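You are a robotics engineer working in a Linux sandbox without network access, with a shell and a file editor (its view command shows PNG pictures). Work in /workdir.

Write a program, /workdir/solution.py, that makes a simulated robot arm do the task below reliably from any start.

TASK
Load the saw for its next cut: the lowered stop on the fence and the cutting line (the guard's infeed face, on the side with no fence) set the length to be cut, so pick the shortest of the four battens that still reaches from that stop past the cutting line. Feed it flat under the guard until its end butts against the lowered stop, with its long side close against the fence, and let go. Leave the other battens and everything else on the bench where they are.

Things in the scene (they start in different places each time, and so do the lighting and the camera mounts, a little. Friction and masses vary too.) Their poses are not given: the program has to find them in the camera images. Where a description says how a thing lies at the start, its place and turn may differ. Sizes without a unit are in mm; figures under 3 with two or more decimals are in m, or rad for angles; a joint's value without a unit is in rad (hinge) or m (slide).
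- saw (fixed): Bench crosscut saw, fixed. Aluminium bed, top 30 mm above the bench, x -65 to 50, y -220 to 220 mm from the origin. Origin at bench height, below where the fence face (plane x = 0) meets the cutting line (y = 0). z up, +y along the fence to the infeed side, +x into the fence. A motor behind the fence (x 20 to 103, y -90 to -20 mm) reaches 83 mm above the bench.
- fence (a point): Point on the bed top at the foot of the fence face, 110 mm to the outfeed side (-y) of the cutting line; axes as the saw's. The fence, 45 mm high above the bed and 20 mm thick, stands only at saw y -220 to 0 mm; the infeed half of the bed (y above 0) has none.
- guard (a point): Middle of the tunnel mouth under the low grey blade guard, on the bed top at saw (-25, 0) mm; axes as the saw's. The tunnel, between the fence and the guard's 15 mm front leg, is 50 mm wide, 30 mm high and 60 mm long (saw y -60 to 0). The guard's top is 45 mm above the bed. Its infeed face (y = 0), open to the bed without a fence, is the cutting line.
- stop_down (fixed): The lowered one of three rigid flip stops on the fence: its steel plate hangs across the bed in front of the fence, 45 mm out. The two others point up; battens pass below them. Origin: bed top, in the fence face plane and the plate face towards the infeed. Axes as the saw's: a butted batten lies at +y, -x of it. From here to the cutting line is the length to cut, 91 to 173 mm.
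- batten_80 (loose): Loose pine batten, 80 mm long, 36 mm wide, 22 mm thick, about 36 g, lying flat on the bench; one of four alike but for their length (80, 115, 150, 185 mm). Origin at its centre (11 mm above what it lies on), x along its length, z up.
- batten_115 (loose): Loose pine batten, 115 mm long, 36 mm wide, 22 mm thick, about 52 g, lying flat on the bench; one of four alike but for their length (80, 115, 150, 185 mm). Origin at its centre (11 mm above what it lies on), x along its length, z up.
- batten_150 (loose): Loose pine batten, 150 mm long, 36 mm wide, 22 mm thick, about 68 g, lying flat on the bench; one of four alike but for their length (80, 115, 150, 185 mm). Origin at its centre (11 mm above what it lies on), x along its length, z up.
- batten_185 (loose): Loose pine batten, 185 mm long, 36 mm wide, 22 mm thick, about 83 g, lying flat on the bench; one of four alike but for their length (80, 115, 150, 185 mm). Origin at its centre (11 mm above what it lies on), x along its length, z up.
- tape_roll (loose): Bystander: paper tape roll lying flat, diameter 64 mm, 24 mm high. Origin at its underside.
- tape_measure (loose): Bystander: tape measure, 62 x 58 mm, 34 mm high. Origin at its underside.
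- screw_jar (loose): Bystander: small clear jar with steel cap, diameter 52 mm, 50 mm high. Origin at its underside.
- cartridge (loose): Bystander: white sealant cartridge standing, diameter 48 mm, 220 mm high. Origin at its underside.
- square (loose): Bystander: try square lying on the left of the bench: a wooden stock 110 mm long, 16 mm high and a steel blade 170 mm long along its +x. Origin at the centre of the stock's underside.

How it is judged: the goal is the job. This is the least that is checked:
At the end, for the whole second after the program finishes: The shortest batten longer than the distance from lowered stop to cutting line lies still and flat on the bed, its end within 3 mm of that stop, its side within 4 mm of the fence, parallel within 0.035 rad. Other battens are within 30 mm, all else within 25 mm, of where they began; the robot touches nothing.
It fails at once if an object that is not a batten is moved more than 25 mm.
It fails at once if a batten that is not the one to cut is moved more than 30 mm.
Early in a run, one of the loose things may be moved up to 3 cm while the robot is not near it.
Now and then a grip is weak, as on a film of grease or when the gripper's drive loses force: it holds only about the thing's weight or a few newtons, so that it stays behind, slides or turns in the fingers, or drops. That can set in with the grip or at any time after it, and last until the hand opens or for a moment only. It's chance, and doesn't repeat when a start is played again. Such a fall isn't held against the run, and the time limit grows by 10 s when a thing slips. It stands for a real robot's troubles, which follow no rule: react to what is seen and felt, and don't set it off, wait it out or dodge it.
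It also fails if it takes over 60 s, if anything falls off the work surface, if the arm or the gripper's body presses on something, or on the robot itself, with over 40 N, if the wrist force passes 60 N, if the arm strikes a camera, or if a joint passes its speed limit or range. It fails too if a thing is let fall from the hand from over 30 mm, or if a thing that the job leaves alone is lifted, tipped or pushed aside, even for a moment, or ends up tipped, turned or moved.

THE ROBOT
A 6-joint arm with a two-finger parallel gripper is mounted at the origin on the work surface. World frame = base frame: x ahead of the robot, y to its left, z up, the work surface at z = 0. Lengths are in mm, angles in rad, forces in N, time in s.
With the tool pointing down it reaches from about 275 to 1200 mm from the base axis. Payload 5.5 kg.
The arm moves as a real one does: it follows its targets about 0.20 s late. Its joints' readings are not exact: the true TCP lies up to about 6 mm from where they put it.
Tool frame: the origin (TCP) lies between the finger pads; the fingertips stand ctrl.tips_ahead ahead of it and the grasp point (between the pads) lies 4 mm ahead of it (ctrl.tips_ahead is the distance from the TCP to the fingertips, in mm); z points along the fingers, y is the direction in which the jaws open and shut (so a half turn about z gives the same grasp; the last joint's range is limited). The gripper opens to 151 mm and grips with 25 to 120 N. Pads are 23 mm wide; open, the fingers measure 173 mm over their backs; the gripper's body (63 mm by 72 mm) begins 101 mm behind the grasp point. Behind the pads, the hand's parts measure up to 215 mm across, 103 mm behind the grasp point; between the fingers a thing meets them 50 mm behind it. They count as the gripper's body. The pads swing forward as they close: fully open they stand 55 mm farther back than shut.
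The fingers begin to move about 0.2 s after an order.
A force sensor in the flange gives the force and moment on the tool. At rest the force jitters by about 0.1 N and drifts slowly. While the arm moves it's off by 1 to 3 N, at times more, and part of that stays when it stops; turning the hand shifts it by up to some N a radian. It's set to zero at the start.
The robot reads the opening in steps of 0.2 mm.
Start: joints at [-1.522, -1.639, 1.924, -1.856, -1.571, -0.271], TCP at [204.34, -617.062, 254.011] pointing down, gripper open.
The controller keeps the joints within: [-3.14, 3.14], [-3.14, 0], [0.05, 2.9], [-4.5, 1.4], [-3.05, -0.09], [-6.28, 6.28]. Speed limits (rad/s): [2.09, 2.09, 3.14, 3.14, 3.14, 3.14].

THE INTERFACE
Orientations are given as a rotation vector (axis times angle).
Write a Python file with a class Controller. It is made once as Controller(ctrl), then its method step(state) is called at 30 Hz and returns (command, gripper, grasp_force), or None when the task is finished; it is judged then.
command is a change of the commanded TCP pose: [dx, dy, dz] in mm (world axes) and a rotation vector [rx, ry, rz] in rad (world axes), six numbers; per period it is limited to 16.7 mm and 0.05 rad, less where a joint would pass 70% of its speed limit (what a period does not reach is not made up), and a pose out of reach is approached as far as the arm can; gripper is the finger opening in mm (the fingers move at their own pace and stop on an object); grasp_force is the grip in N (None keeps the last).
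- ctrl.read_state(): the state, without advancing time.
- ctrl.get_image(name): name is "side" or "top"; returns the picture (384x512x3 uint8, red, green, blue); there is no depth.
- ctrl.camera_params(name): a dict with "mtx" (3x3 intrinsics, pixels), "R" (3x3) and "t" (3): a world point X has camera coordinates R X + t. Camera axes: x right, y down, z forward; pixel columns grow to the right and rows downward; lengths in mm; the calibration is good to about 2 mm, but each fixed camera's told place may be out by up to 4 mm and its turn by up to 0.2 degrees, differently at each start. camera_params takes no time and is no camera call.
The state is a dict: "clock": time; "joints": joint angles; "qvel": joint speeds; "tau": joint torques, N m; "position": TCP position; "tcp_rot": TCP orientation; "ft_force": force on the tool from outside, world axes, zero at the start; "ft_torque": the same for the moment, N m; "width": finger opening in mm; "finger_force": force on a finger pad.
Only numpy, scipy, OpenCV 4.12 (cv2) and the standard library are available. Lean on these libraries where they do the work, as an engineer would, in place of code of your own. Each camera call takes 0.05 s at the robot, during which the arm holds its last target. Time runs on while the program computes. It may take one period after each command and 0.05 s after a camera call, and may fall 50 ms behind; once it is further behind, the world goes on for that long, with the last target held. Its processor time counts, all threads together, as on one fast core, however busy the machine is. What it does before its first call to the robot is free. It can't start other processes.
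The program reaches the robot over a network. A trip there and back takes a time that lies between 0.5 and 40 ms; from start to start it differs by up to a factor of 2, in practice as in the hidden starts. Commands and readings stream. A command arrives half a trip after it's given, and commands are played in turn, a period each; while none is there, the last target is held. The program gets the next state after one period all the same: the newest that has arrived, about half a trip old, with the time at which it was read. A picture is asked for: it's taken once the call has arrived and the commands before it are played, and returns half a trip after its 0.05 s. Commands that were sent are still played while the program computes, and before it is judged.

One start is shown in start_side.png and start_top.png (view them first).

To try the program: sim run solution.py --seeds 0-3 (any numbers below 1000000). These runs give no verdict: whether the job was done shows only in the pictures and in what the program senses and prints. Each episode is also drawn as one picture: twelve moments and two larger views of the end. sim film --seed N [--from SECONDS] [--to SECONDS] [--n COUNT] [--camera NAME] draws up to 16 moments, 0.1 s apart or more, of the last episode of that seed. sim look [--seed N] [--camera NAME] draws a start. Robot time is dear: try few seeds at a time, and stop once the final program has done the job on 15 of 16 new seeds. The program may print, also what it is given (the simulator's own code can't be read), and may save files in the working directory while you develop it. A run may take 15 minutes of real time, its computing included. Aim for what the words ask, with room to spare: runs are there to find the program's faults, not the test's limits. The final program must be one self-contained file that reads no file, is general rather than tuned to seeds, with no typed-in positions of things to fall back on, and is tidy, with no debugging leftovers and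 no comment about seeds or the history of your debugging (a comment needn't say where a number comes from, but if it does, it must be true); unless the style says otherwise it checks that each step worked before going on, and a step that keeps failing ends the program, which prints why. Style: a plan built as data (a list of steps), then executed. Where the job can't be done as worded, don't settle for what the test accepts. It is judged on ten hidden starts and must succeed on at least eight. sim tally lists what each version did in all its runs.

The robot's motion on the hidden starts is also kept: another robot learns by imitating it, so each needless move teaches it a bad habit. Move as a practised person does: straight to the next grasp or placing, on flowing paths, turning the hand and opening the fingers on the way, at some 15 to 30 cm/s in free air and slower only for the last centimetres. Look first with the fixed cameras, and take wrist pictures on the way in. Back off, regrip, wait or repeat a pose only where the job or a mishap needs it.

View /workdir/start_side.png

View /workdir/start_top.png

```bash
cd /workdir; ls -la; sim --help; sim run --help; sim look --help; sim film --help; nproc; python3 -V
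```

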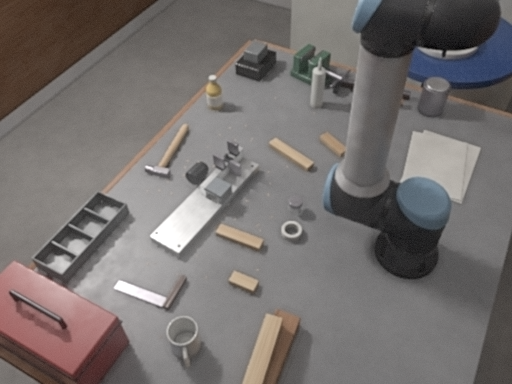

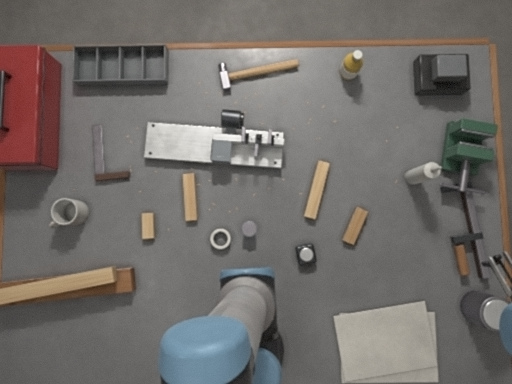

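```text
total 528
drwxr-xr-x  3 agent agent   4096 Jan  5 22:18 .
drwxr-xr-x 23 root  root    4096 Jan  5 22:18 ..
drwxr-xr-x  2 agent agent   4096 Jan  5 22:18 pics
-rw-r--r--  1 agent agent 266452 Jan  1  1970 start_side.png
-rw-r--r--  1 agent agent 254086 Jan  1  1970 start_top.png
usage: sim [-h] {run,look,film,tally} ...

positional arguments:
  {run,look,film,tally}

options:
  -h, --help            show this help message and exit
usage: sim run [-h] [--seeds SEEDS] [--film] program

positional arguments:
  program

options:
  -h, --help     show this help message and exit
  --seeds SEEDS
  --film
usage: sim look [-h] [--seed SEED] [--camera CAMERA]

options:
  -h, --help       show this help message and exit
  --seed SEED
  --camera CAMERA
usage: sim film [-h] [--seed SEED] [--from START] [--to STOP] [--n N]
                [--camera CAMERA]

options:
  -h, --help       show this help message and exit
  --seed SEED
  --from START
  --to STOP
  --n N
  --camera CAMERA
4
Python 3.13.15
```

```bash
cd /workdir; mkdir -p data; cat > grab.py <<'E'
import numpy as np, pickle, time, os
class Controller:
    def __init__(s, ctrl):
        s.c=ctrl
        print([a for a in dir(ctrl) if not a.startswith('_')], ctrl.tips_ahead)
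        st=ctrl.read_state(); print(st)
        d={n:dict(img=[ctrl.get_image(n) for _ in range(3)],cam=ctrl.camera_params(n)) for n in('top','side')}
        print({n:d[n]['cam'] for n in d})
        pickle.dump(d,open('data/g_%d.pkl'%(time.time()*1000),'wb'))
    def step(s,st): return None
E
sim run grab.py --seeds 0; sim look --seed 1; ls pics data
```

```text
seed 0: ran (1.69 s)
  peaks (forces smoothed over 0.04 s; joint_speed as a share of its limit): {'wrist_N': 0.04, 'joint_speed': 0.0}
  printed:
    ['Unreachable', 'camera_params', 'get_image', 'read_state', 'tips_ahead'] 22.0
    {'clock': 0.0, 'joints': array([-1.52201683, -1.63870915,  1.92423231, -1.85629406, -1.57080047,
           -0.27104391]), 'qvel': array([-2.49876455e-05, -3.79483821e-04, -1.42195849e-03,  9.20253831e-04,
           -1.75179419e-03,  2.07818033e-04]), 'tau': array([ 1.66055029e-02, -4.04784998e+01, -4.70942212e+01, -4.53109423e+00,
           -1.26485784e-02,  9.81931277e-03]), 'position': array([ 204.3287112 , -617.04543277,  253.99431301]), 'tcp_rot': array([-2.54680729e+00,  1.83936632e+00,  3.00198699e-05]), 'ft_force': array([0., 0., 0.]), 'ft_torque': array([-4.27878660e-05, -6.02038944e-04,  3.64179618e-04]), 'finger_force': 0.0, 'width': 150.87800000000001}
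    {'top': {'mtx': array([[423.73746059,   0.        , 254.67140477],
           [  0.        , 423.73746059, 187.55522133],
           [  0.        ,   0.        ,   1.        ]]), 'R': array([[-0.00592549, -0.99998093,  0.00173795],
           [-0.9957184 ,  0.00573989, -0.09226012],
           [ 0.09224838, -0.0022772 , -0.99573342]]), 't': array([ -25.42711376,  495.34828525, 1303.29722481])}, 'side': {'mtx': array([[504.38275217,   0.        , 262.1688087 ],
           [  0.        , 504.38275217, 182.84409075],
           [  0.        ,   0.        ,   1.        ]]), 'R': array([[-0.87224977, -0.48890901,  0.01217849],
           [-0.36859232,  0.64082147, -0.67341485],
           [ 0.32143434, -0.59187484, -0.73916448]]), 't': array([ 416.09687667,  231.35746521, 1534.9211992 ])}}
1 run
picture: /workdir/pics/look_1.png
data:
g_1799187546329.pkl

pics:
look_1.png
```

```bash
cd /workdir; sed -i '/print/d' grab.py; sed -i 's/^        d={/        d={/' grab.py; sim run grab.py --seeds 1-15 | tail -3; cd data; i=0; for f in $(ls g_*); do mv $f s$i.pkl; i=$((i+1)); done; ls; cd ..
cat > v.py <<'E'
import pickle,cv2,numpy as np
def ortho(img,cam,z,x0,x1,y0,y1,res):
    xs=np.arange(x1,x0,-res); ys=np.arange(y1,y0,-res)
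    Y,X=np.meshgrid(ys,xs); P=np.stack([X,Y,np.full_like(X,z)],-1)
    c=(P@cam['R'].T+cam['t'])@cam['mtx'].T
    return cv2.remap(img,(c[...,0]/c[...,2]).astype('f4'),(c[...,1]/c[...,2]).astype('f4'),cv2.INTER_CUBIC)
D=[pickle.load(open(f'data/s{i}.pkl','rb')) for i in range(16)]
def grid(ims,n): return np.vstack([np.hstack(ims[i:i+n]) for i in range(0,len(ims),n)])[...,::-1]
if __name__=='__main__':
  cv2.imwrite('pics/tops.png',grid([d['top']['img'][0] for d in D[:12]],4))
  cv2.imwrite('pics/sides.png',grid([d['side']['img'][0] for d in D[:12]],4))
  cv2.imwrite('pics/sawt.png',grid([cv2.resize(d['top']['img'][0][85:195,120:330],None,fx=4,fy=4,interpolation=cv2.INTER_CUBIC) for d in D[:6]],2))
  cv2.imwrite('pics/saws.png',grid([cv2.resize(d['side']['img'][0][120:270,130:290],None,fx=4,fy=4,interpolation=cv2.INTER_CUBIC) for d in D[:6]],3))
E
python3 v.py
```

View /workdir/pics/tops.png

View /workdir/pics/sides.png

View /workdir/pics/sawt.png

View /workdir/pics/saws.png

View /workdir/pics/look_1.png

```text
seed 15: ran (1.73 s)
  peaks (forces smoothed over 0.04 s; joint_speed as a share of its limit): {'wrist_N': 0.04, 'joint_speed': 0.0}
15 run
s0.pkl
s1.pkl
s10.pkl
s11.pkl
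s12.pkl
s13.pkl
s14.pkl
s15.pkl
s2.pkl
s3.pkl
s4.pkl
s5.pkl
s6.pkl
s7.pkl
s8.pkl
s9.pkl
```

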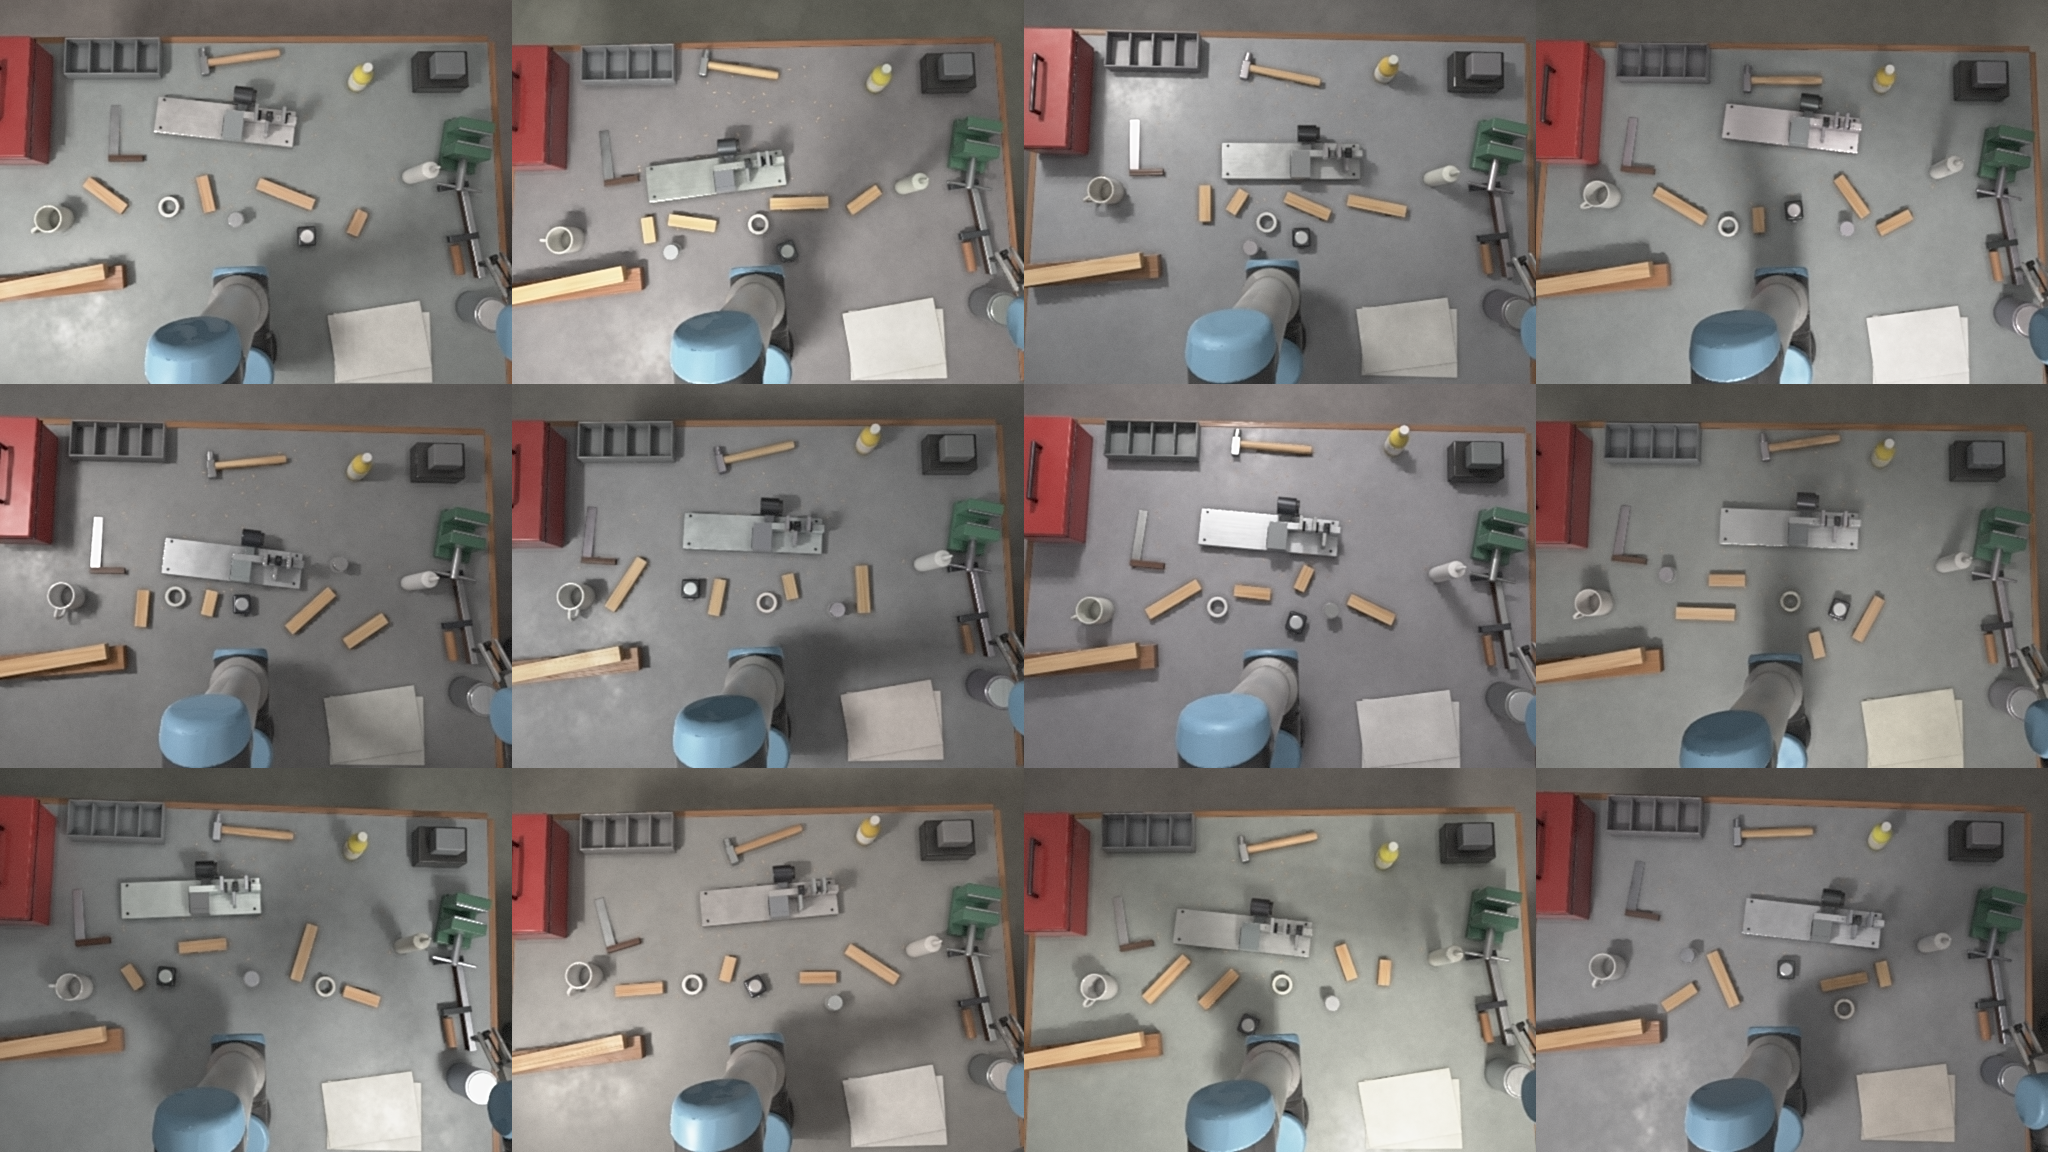

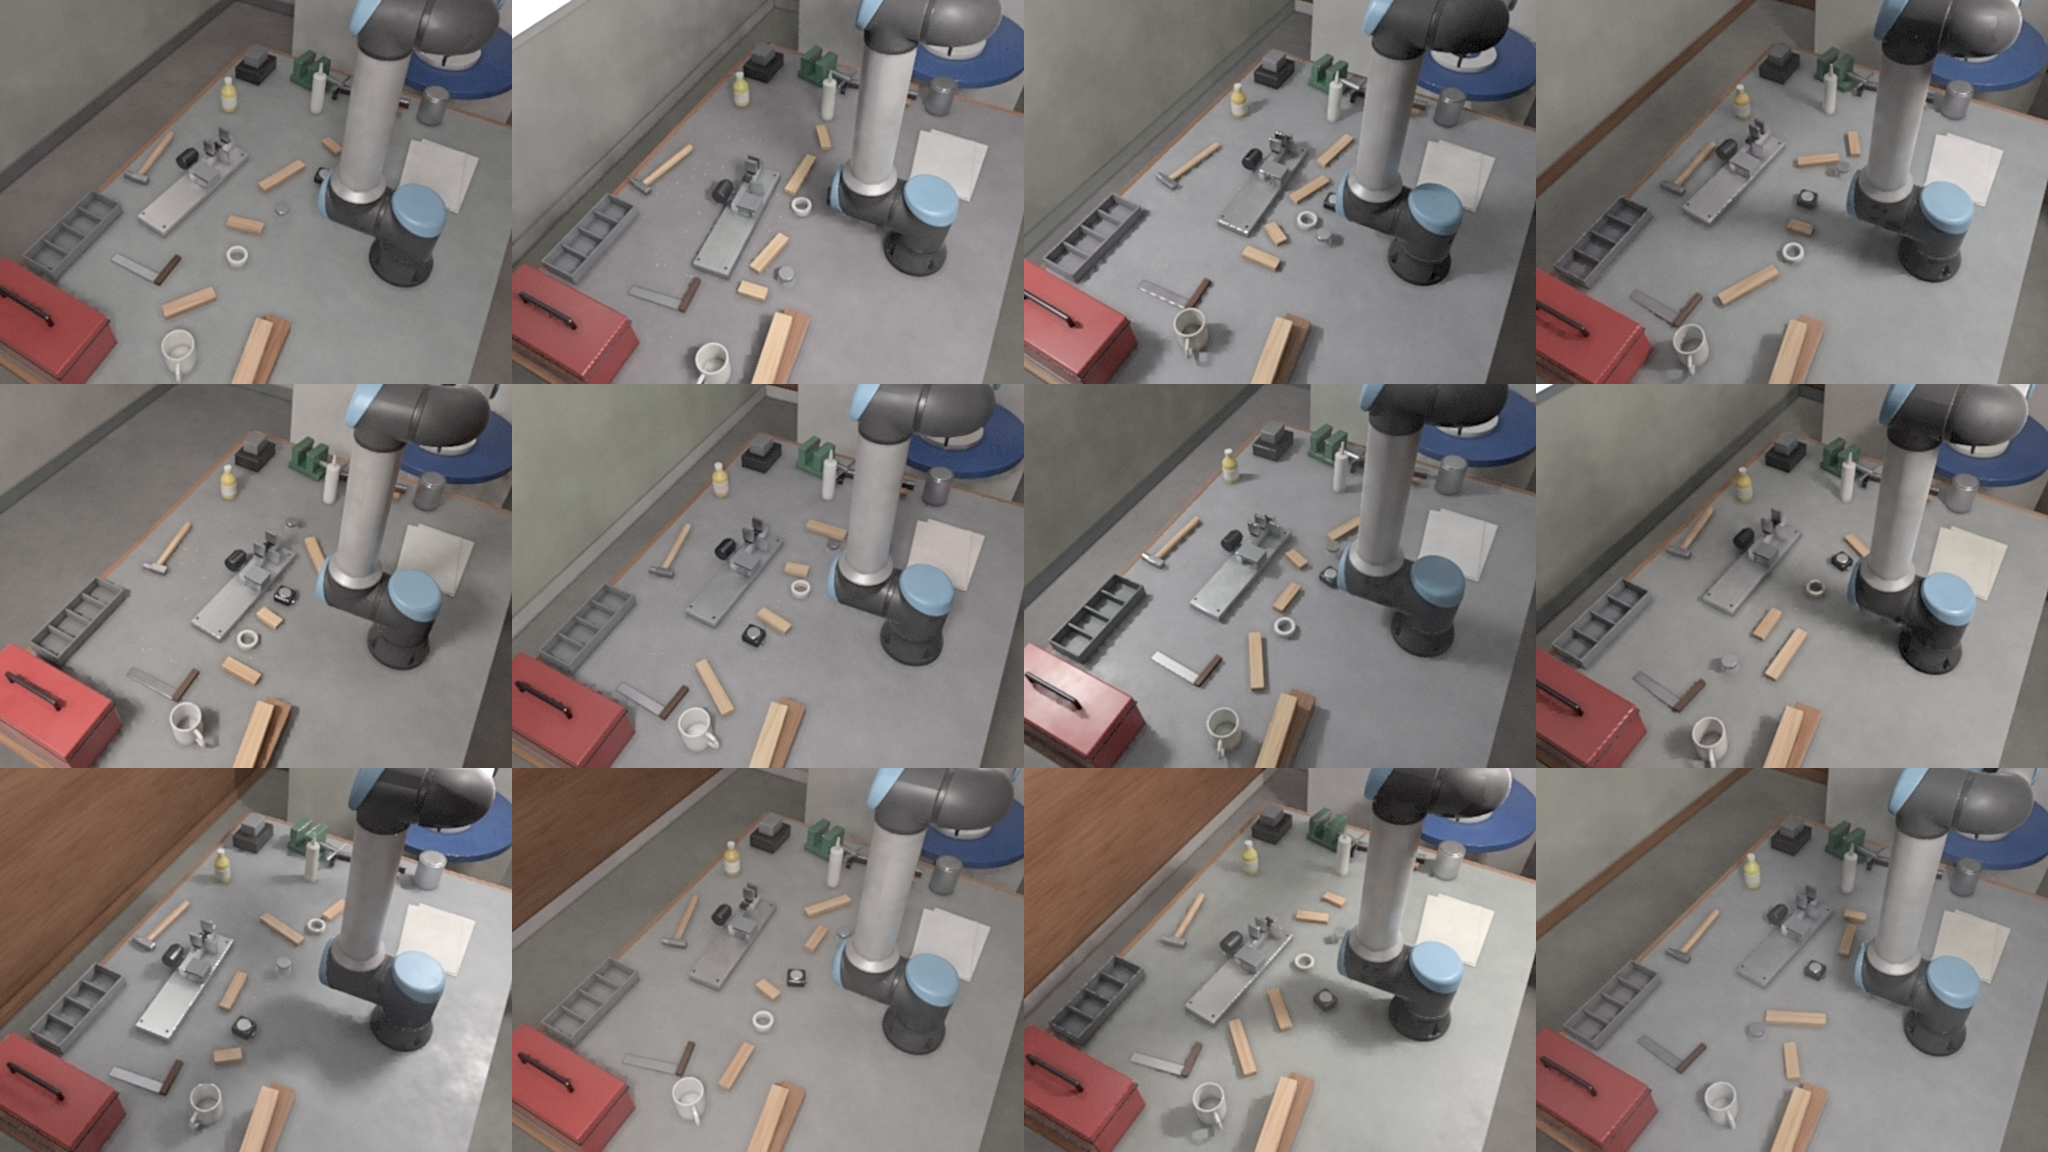

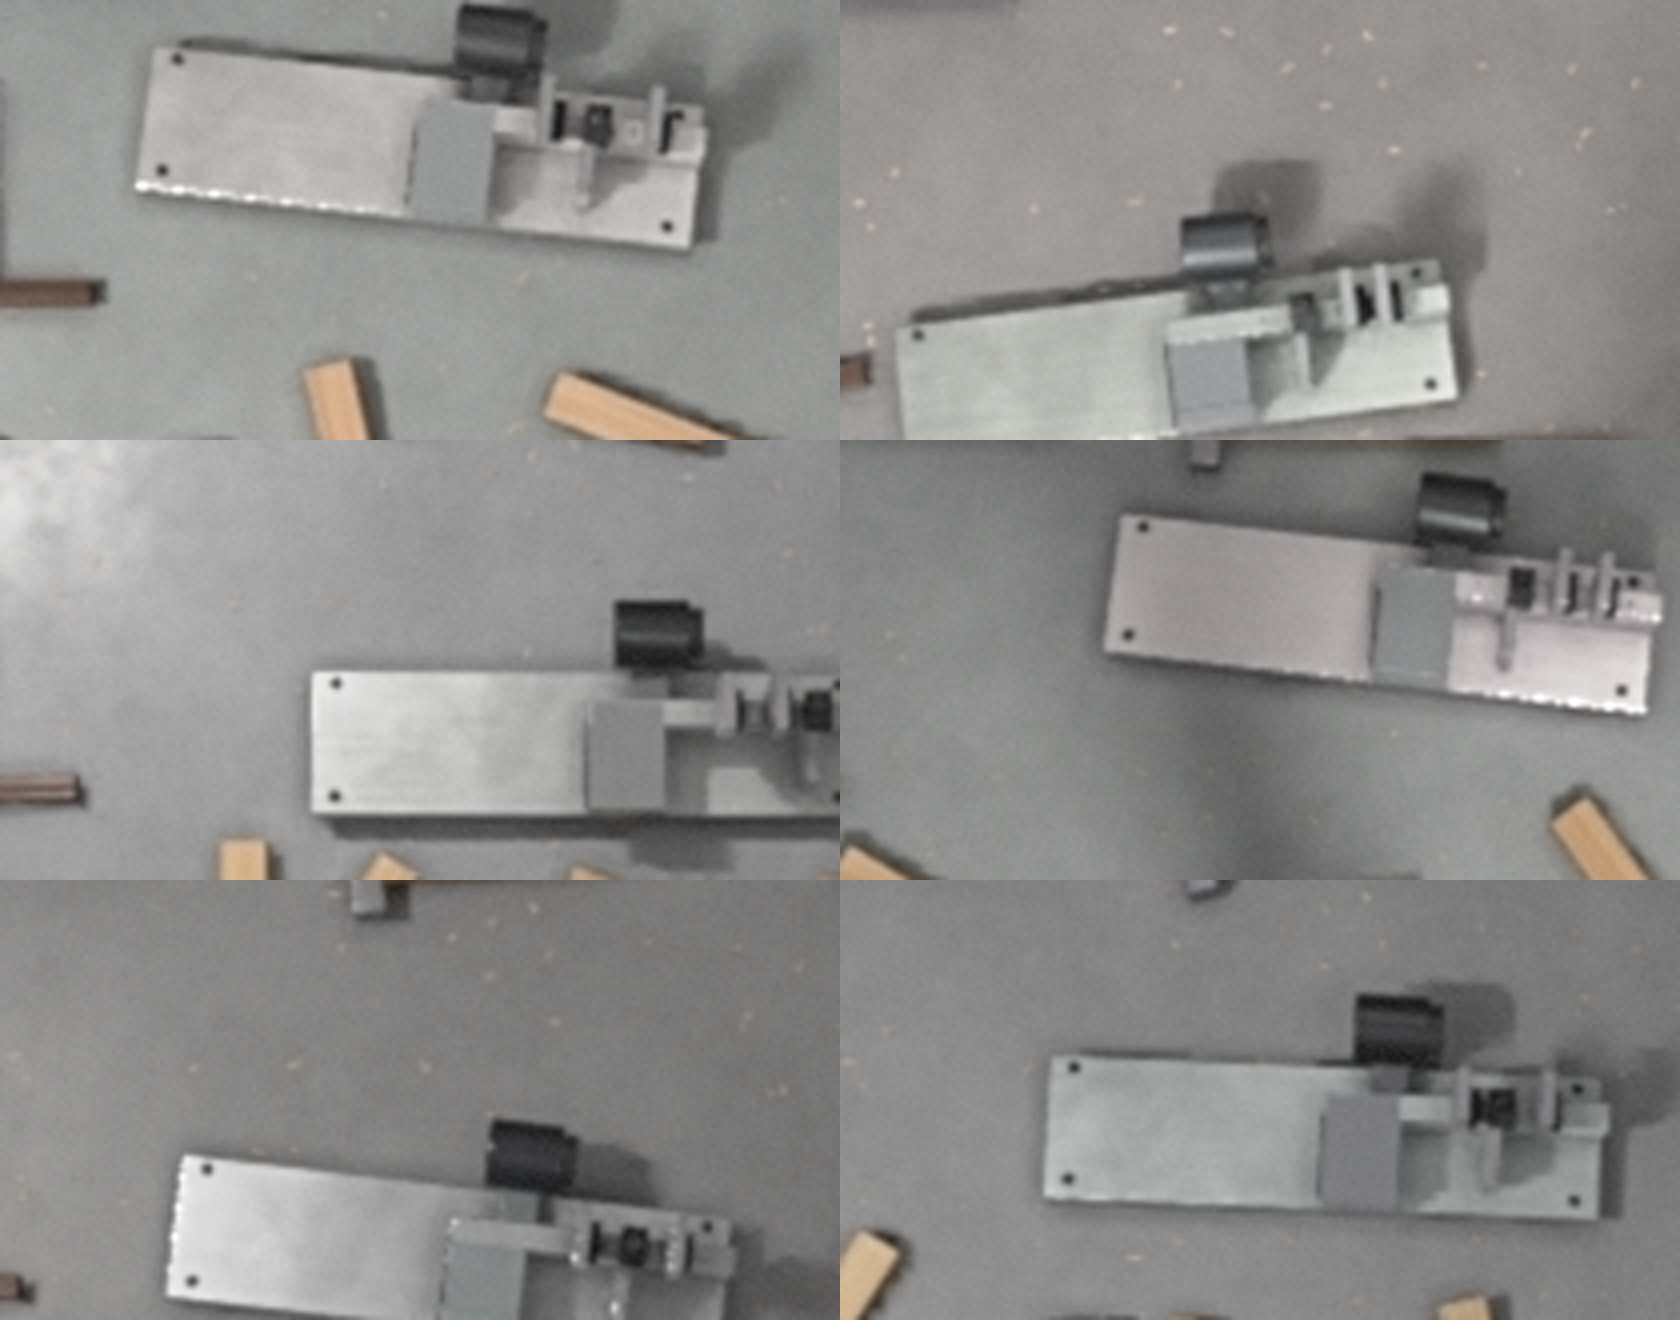

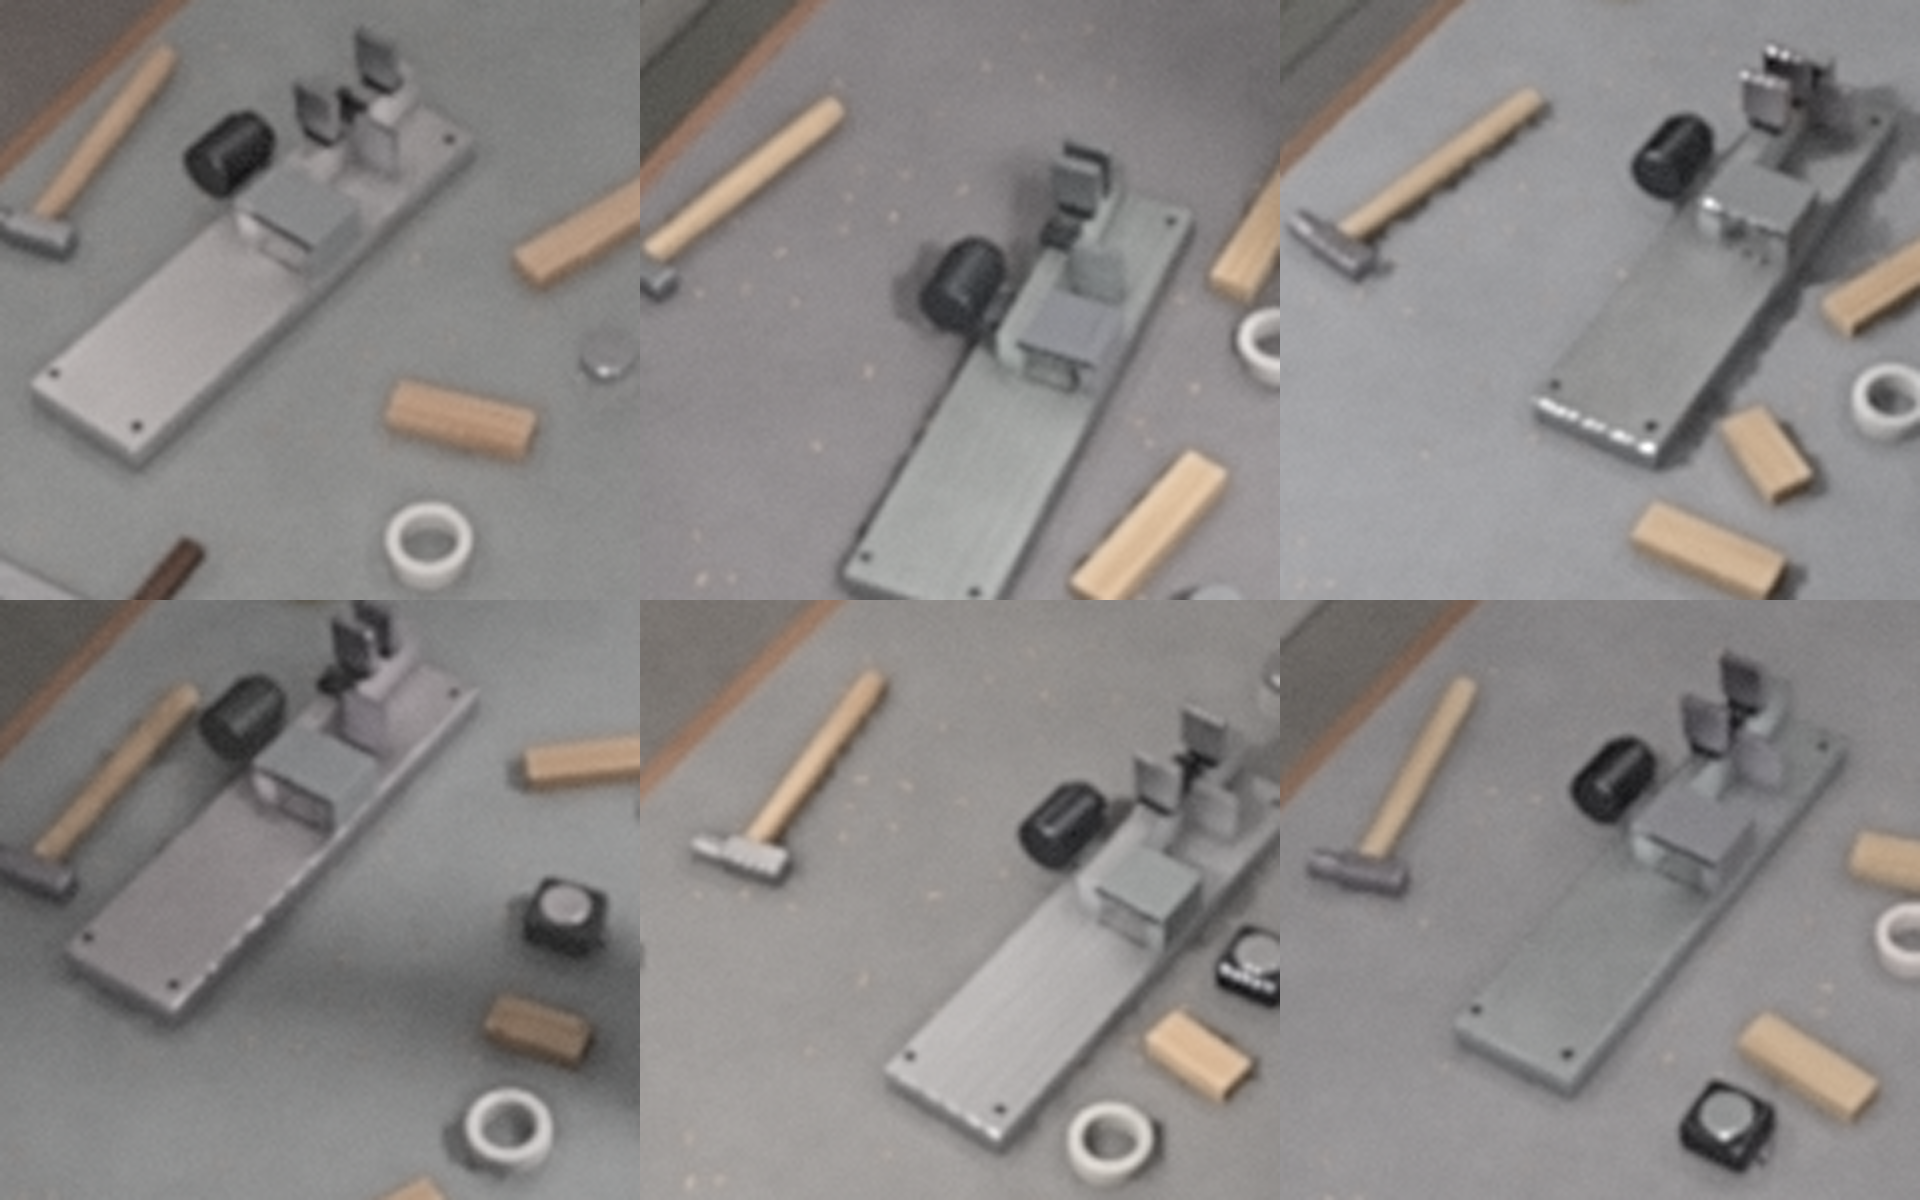

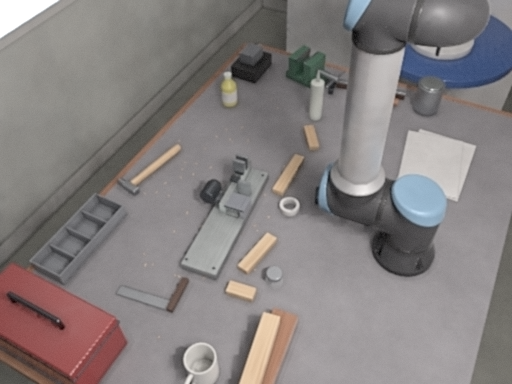

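```bash
cd /workdir; cat > p1.py <<'E'
from v import *
from scipy import ndimage as ni
import itertools
def back(cam,uv,z):
    uv=np.atleast_2d(uv); C=-cam['R'].T@cam['t']
    d=np.c_[uv,np.ones(len(uv))]@np.linalg.inv(cam['mtx']).T@cam['R']
    return C+d*((z-C[2])/d[:,2:3])
def dots(img):
    g=np.log(img.astype('f4').mean(2)+5)
    g=cv2.GaussianBlur(g,(0,0),0.6)
    b=cv2.morphologyEx(g,cv2.MORPH_BLACKHAT,np.ones((5,5),'u1'))
    ring=np.zeros((7,7),'u1'); cv2.circle(ring,(3,3),2,1,1)
    r=cv2.erode(g,ring)-g
    m=(r==ni.maximum_filter(r,5))&(r>0.08)
    out=[]
    for v,u in zip(*np.nonzero(m)):
        if 3<v<380 and 3<u<508:
            w=np.maximum(b[v-2:v+3,u-2:u+3]-0.25*b[v,u],0); c=ni.center_of_mass(w)
            out.append((u-2+c[1],v-2+c[0],r[v,u]))
    return np.array(out)
def fit(M,P):
    m,p=M.mean(0),P.mean(0); a,b=M-m,P-p
    th=np.arctan2((a[:,0]*b[:,1]-a[:,1]*b[:,0]).sum(),(a*b).sum())
    R=np.array([[np.cos(th),-np.sin(th)],[np.sin(th),np.cos(th)]]); return p-R@m,th,R
M=np.array([[-50,200],[-50,-200],[40,200.]])
def saw(d):
    img=np.mean(d['img'],0); o=dots(img); P=back(d['cam'],o[:,:2],31)[:,:2]
    best=[]
    for i,j in itertools.permutations(range(len(P)),2):
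        if abs(np.linalg.norm(P[i]-P[j])-400)<12:
            t,th,R=fit(M[:2],P[[i,j]]); e=np.linalg.norm(P-(R@M[2]+t),axis=1); k=e.argmin()
            if e[k]<10: best.append((o[[i,j,k],2].min(),(i,j,k)))
    if not best: return None
    s,ix=max(best); t,th,R=fit(M,P[list(ix)]); L=(P-t)@R
    k=np.linalg.norm(L-[40,-200],axis=1).argmin()
    return t,th,R,s,len(best),L[list(ix)+[k]].round(1).ravel(),len(P)
def rect(d,t,R,z,res=0.5,xr=(70,-80),yr=(20,-235)):
    Y,X=np.meshgrid(np.arange(*yr,-res),np.arange(*xr,-res)); P=np.stack([X,Y],-1)@R.T+t
    P=np.dstack([P,np.full_like(X,z)]); cam=d['cam']; c=(P@cam['R'].T+cam['t'])@cam['mtx'].T
    return cv2.remap(np.mean(d['img'],0).astype('u1'),(c[...,0]/c[...,2]).astype('f4'),(c[...,1]/c[...,2]).astype('f4'),cv2.INTER_CUBIC)
if __name__=='__main__':
  np.set_printoptions(suppress=True,linewidth=200,precision=2)
  ims=[];av=[]
  for i,d in enumerate(D):
    for n in('top','side'):
        r=saw(d[n]); print(i,n,*( (r[0],round(r[1],4),round(r[3],2),r[4],r[5],r[6],-d[n]['cam']['R'].T@d[n]['cam']['t']) if r else ()))
    r=saw(d['top']); ims.append(rect(d['top'],r[0],r[2],75)); av.append(rect(d['top'],r[0],r[2],30,.25,(70,-80),(240,-240)))
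  cv2.imwrite('pics/r.png',grid(ims,4))
  cv2.imwrite('pics/av.png',np.mean(av,0)[...,::-1])
  print(np.std(D[0]['top']['img'],0).mean())
E
python3 p1.py
```

View /workdir/pics/r.png

View /workdir/pics/av.png

```text
0 top [713.6   63.98] -0.1185 0.23 1 [ -50.2  200.1  -49.9 -199.8   40.1  199.7   34.4 -140.8] 23 [ 372.85  -25.3  1343.48]
0 side [702.2   67.32] -0.1173 0.12 1 [ -49.2  199.1  -49.9 -198.6   39.1  199.6   51.4 -214. ] 16 [ -45.16  963.66 1285.29]
1 top [542.83 148.04] 0.1053 0.13 2 [ -50.2  199.5  -50.  -199.6   40.2  200.2   39.4 -199.9] 21 [ 357.82  -15.48 1366.13]
1 side [543.05 141.04] 0.1085 0.1 1 [ -49.3  199.6  -49.9 -199.1   39.2  199.5   41.7 -248.2] 21 [ -45.65  978.19 1299.47]
2 top [569.76 -36.09] 0.0202 0.11 2 [ -50.4  200.1  -50.  -200.1   40.4  200.    40.1 -200.7] 24 [ 380.76  -14.5  1370.54]
2 side [570.11 -37.29] 0.022 0.1 1 [ -49.8  200.7  -50.1 -201.2   39.9  200.5   24.  -191.1] 42 [ -65.57  985.59 1285.04]
3 top [700.35  -7.97] -0.1041 0.16 2 [ -50.   199.8  -49.9 -199.4   39.9  199.7   39.5 -199.7] 17 [ 358.46  -28.3  1370.39]
3 side [700.58  -0.39] -0.0988 0.11 2 [ -49.5  199.3  -49.9 -198.7   39.3  199.4   37.7 -212.4] 15 [ -29.92  951.74 1313.96]
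4 top [531.14  44.09] -0.0968 0.18 2 [ -50.   200.1  -50.  -200.1   40.   200.    40.1 -200.6] 20 [ 367.49    2.43 1369.2 ]
4 side
5 top [604.37  18.57] 3.0863 0.24 2 [ -49.8  199.9  -50.  -200.1   39.8  200.2   39.1 -199.7] 18 [ 366.73   -2.99 1357.48]
5 side [616.19  18.65] -0.05 0.12 4 [ -49.8  200.1  -50.  -199.9   39.7  199.8   44.9 -204.9] 17 [ -61.52  975.08 1303.8 ]
6 top [622.93  31.73] -0.0635 0.23 2 [ -49.8  199.7  -50.  -199.5   39.8  199.8   39.2 -199.8] 25 [ 355.12  -23.85 1349.63]
6 side
7 top
7 side [648.15 -22.25] -0.0307 0.09 2 [ -49.8  200.6  -50.1 -200.8   39.9  200.2   39.6 -202.9] 34 [ -44.19  962.34 1296.98]
Traceback (most recent call last):
  File "/workdir/p1.py", line 47, in <module>
    r=saw(d['top']); ims.append(rect(d['top'],r[0],r[2],75)); av.append(rect(d['top'],r[0],r[2],30,.25,(70,-80),(240,-240)))
                                              ~^^^
TypeError: 'NoneType' object is not subscriptable
```

```text
The path /workdir/pics/r.png does not exist. Please provide a valid path.
```

```text
The path /workdir/pics/av.png does not exist. Please provide a valid path.
```

```bash
cd /workdir; cat > vis.py <<'E'
import cv2
import numpy as np
from scipy import ndimage, optimize
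from scipy.spatial.transform import Rotation

BED_Z = 30.0
BOLTS = np.array([[-50, 200, 31], [40, 200, 31], [-50, -200, 31], [40, -200, 31]], float)
MOTOR = np.array([75.0, -52.0, 60.0])

def rot_z(a):
    return Rotation.from_rotvec([0, 0, a]).as_matrix()

class Camera:
    def __init__(self, params):
        self.K, self.R = np.array(params["mtx"]), np.array(params["R"])
        self.centre = -self.R.T @ np.array(params["t"])

    def project(self, points):
        p = (points - self.centre) @ (self.K @ self.R).T
        return p[..., :2] / p[..., 2:]

    def on_plane(self, pixels, z):
        pixels = np.asarray(pixels, float)
        rays = np.insert(pixels, 2, 1.0, axis=-1) @ np.linalg.inv(self.K @ self.R).T
        return self.centre + rays * (z - self.centre[2]) / rays[..., 2:]

def sample(image, pixels, order=1):
    return ndimage.map_coordinates(image, [pixels[..., 1], pixels[..., 0]], order=order, mode="nearest")

def log_grey(image):
    return np.log(image.astype(np.float32).mean(axis=2) + 5)

def dot_response(grey):
    grey = cv2.GaussianBlur(grey, (0, 0), 0.6)
    ring = cv2.circle(np.zeros((5, 5), np.uint8), (2, 2), 2, 1)
    return np.maximum(cv2.erode(grey, ring) - grey, 0)

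def dot_centre(grey, dots, pixel, reach):
    u, v = np.round(pixel).astype(int)
    window = dots[v - reach:v + reach + 1, u - reach:u + reach + 1]
    if window.size == 0 or window.max() < 0.04:
        return None
    dv, du = np.unravel_index(window.argmax(), window.shape)
    u, v = u + du - reach, v + dv - reach
    g = cv2.GaussianBlur(grey[v - 3:v + 4, u - 3:u + 4], (0, 0), 0.6)
    vertex = lambda a, b, c: 0.5 * (a - c) / max(a - 2 * b + c, 1e-3)
    return np.array([u + vertex(*g[3, 2:5]), v + vertex(*g[2:5, 3])])

def find_saw(cam, image, near=None):
    grey = log_grey(image)
    dots = dot_response(grey)
    spread = cv2.dilate(np.minimum(dots, 0.15), np.ones((3, 3), np.uint8))
    dark = np.clip(cv2.blur(grey, (61, 61)) - cv2.blur(grey, (9, 9)), 0, 0.6)
    v, u = np.nonzero((dots > 0.05) & (dots == ndimage.maximum_filter(dots, 5)))
    seeds = cam.on_plane(np.c_[u, v], BOLTS[0, 2])
    yaws = np.arange(-np.pi, np.pi, 0.006) if near is None else np.array([near[1]])
    turns = Rotation.from_euler("z", yaws[:,None]).as_matrix()
    marks = np.einsum("aij,mj->ami", turns, np.vstack([BOLTS, MOTOR]))
    origins = seeds[:, None, None] - marks[None, :, :3]
    pixels = cam.project(origins[:, :, :, None] + marks[None, :, None])
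    score = sample(spread, pixels[..., :4, :]).sum(-1) + 0.5 * sample(dark, pixels[..., 4, :])
    if near is not None:
        score[np.linalg.norm(origins - near[0], axis=-1) > 25] = 0
    best = np.unravel_index(score.argmax(), score.shape)
    found = [(b, dot_centre(grey, dots, p, 2)) for b, p in zip(BOLTS[:3], pixels[best])]
    found = [(b, p) for b, p in found if p is not None]
    if len(found) < 2 or score[best] < 0.35:
        return None
    bolts, seen = map(np.array, zip(*found))
    fit = optimize.least_squares(
        lambda p: (cam.project(bolts @ rot_z(p[2]).T + [p[0], p[1], 0]) - seen).ravel(),
        [*origins[best][:2], yaws[best[1]]], loss="soft_l1", f_scale=0.3, x_scale=[1, 1, 0.005])
    return np.array([*fit.x[:2], 0]), fit.x[2], score[best], len(found), abs(fit.fun).max()
E
cat > p2.py <<'E'
from v import *; from vis import *; from p1 import rect
import time
np.set_printoptions(suppress=True,linewidth=200,precision=3)
ims=[];av=[];S=[]
for i,d in enumerate(D):
    t=time.time();r=find_saw(Camera(d['top']['cam']),d['top']['img'][0]);t=time.time()-t
    s=find_saw(Camera(d['side']['cam']),d['side']['img'][0],r)
    print(i,r[0],np.array(r[1:]),s and (s[0]-r[0],np.array([s[1]-r[1],*s[2:]])),round(t,2))
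    R=rot_z(r[1])[:2,:2];S.append((r,s))
    ims.append(rect(d['top'],r[0][:2],R,80)); av.append(rect(d['top'],r[0][:2],R,75,.25,(70,-80),(240,-240)))
cv2.imwrite('pics/r.png',grid(ims,4))
a=np.mean(av,0).astype('u1').copy()
for x in(0,20,-65): cv2.line(a,(800,(70-x)*4),(950,(70-x)*4),(255,0,0))
for y in(0,-60): cv2.line(a,((240-y)*4,545),((240-y)*4,600),(255,0,0))
cv2.imwrite('pics/av.png',a[...,::-1])
E
python3 p2.py
```

View /workdir/pics/r.png

View /workdir/pics/av.png

```text
0 [713.705  64.032   0.   ] [-0.119  0.646  3.     0.081] (array([-10.951,   2.891,   0.   ]), array([0.002, 0.706, 3.   , 0.315])) 0.29
1 [542.808 148.009   0.   ] [0.105 0.653 3.    0.195] (array([ 0.507, -6.876,  0.   ]), array([0.003, 0.594, 3.   , 0.174])) 0.11
2 [569.732 -36.09    0.   ] [0.02  0.847 3.    0.167] (array([ 0.051, -1.096,  0.   ]), array([-0.   ,  0.702,  3.   ,  0.271])) 0.19
3 [700.39   -8.005   0.   ] [-0.104  0.755  3.     0.18 ] (array([0.857, 7.075, 0.   ]), array([0.007, 0.549, 3.   , 0.273])) 0.15
4 [531.283  44.095   0.   ] [-0.096  0.829  3.     0.026] (array([2.379, 4.732, 0.   ]), array([0.003, 0.682, 3.   , 0.107])) 0.16
5 [614.764  17.78    0.   ] [-0.056  0.867  3.     0.124] (array([1.483, 1.099, 0.   ]), array([0.005, 0.769, 3.   , 0.038])) 0.18
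6 [622.828  31.759   0.   ] [-0.064  0.883  3.     0.216] (array([4.02 , 3.745, 0.   ]), array([0.003, 0.633, 3.   , 0.23 ])) 0.16
7 [644.188 -22.761   0.   ] [-0.027  0.636  3.     0.066] (array([3.958, 0.861, 0.   ]), array([-0.005,  0.798,  3.   ,  0.187])) 0.13
8 [678.191 174.38    0.   ] [0.067 0.884 3.    0.049] (array([-3.873, -3.915,  0.   ]), array([0.003, 0.364, 3.   , 0.108])) 0.21
9 [680.99  -31.593   0.   ] [0.065 0.758 3.    0.069] None 0.14
10 [576.006 109.031   0.   ] [-0.112  0.836  3.     0.117] (array([8.455, 0.746, 0.   ]), array([0.002, 0.444, 3.   , 0.063])) 0.16
11 [585.436 -97.568   0.   ] [-0.087  0.802  3.     0.103] (array([-3.234,  8.707,  0.   ]), array([0.003, 0.515, 3.   , 0.269])) 0.16
12 [709.646  14.406   0.   ] [-0.08   0.857  3.     0.071] (array([2.53 , 3.248, 0.   ]), array([0.008, 0.408, 3.   , 0.16 ])) 0.16
13 [665.992  51.285   0.   ] [-0.057  0.756  3.     0.088] (array([-7.599,  0.678,  0.   ]), array([0.002, 0.709, 3.   , 0.225])) 0.1
14 [648.634 -48.318   0.   ] [0.089 0.787 3.    0.12 ] None 0.21
15 [675.427 125.094   0.   ] [-0.107  0.811  3.     0.048] (array([-4.86 ,  0.398,  0.   ]), array([-0.005,  0.565,  3.   ,  0.098])) 0.15
```

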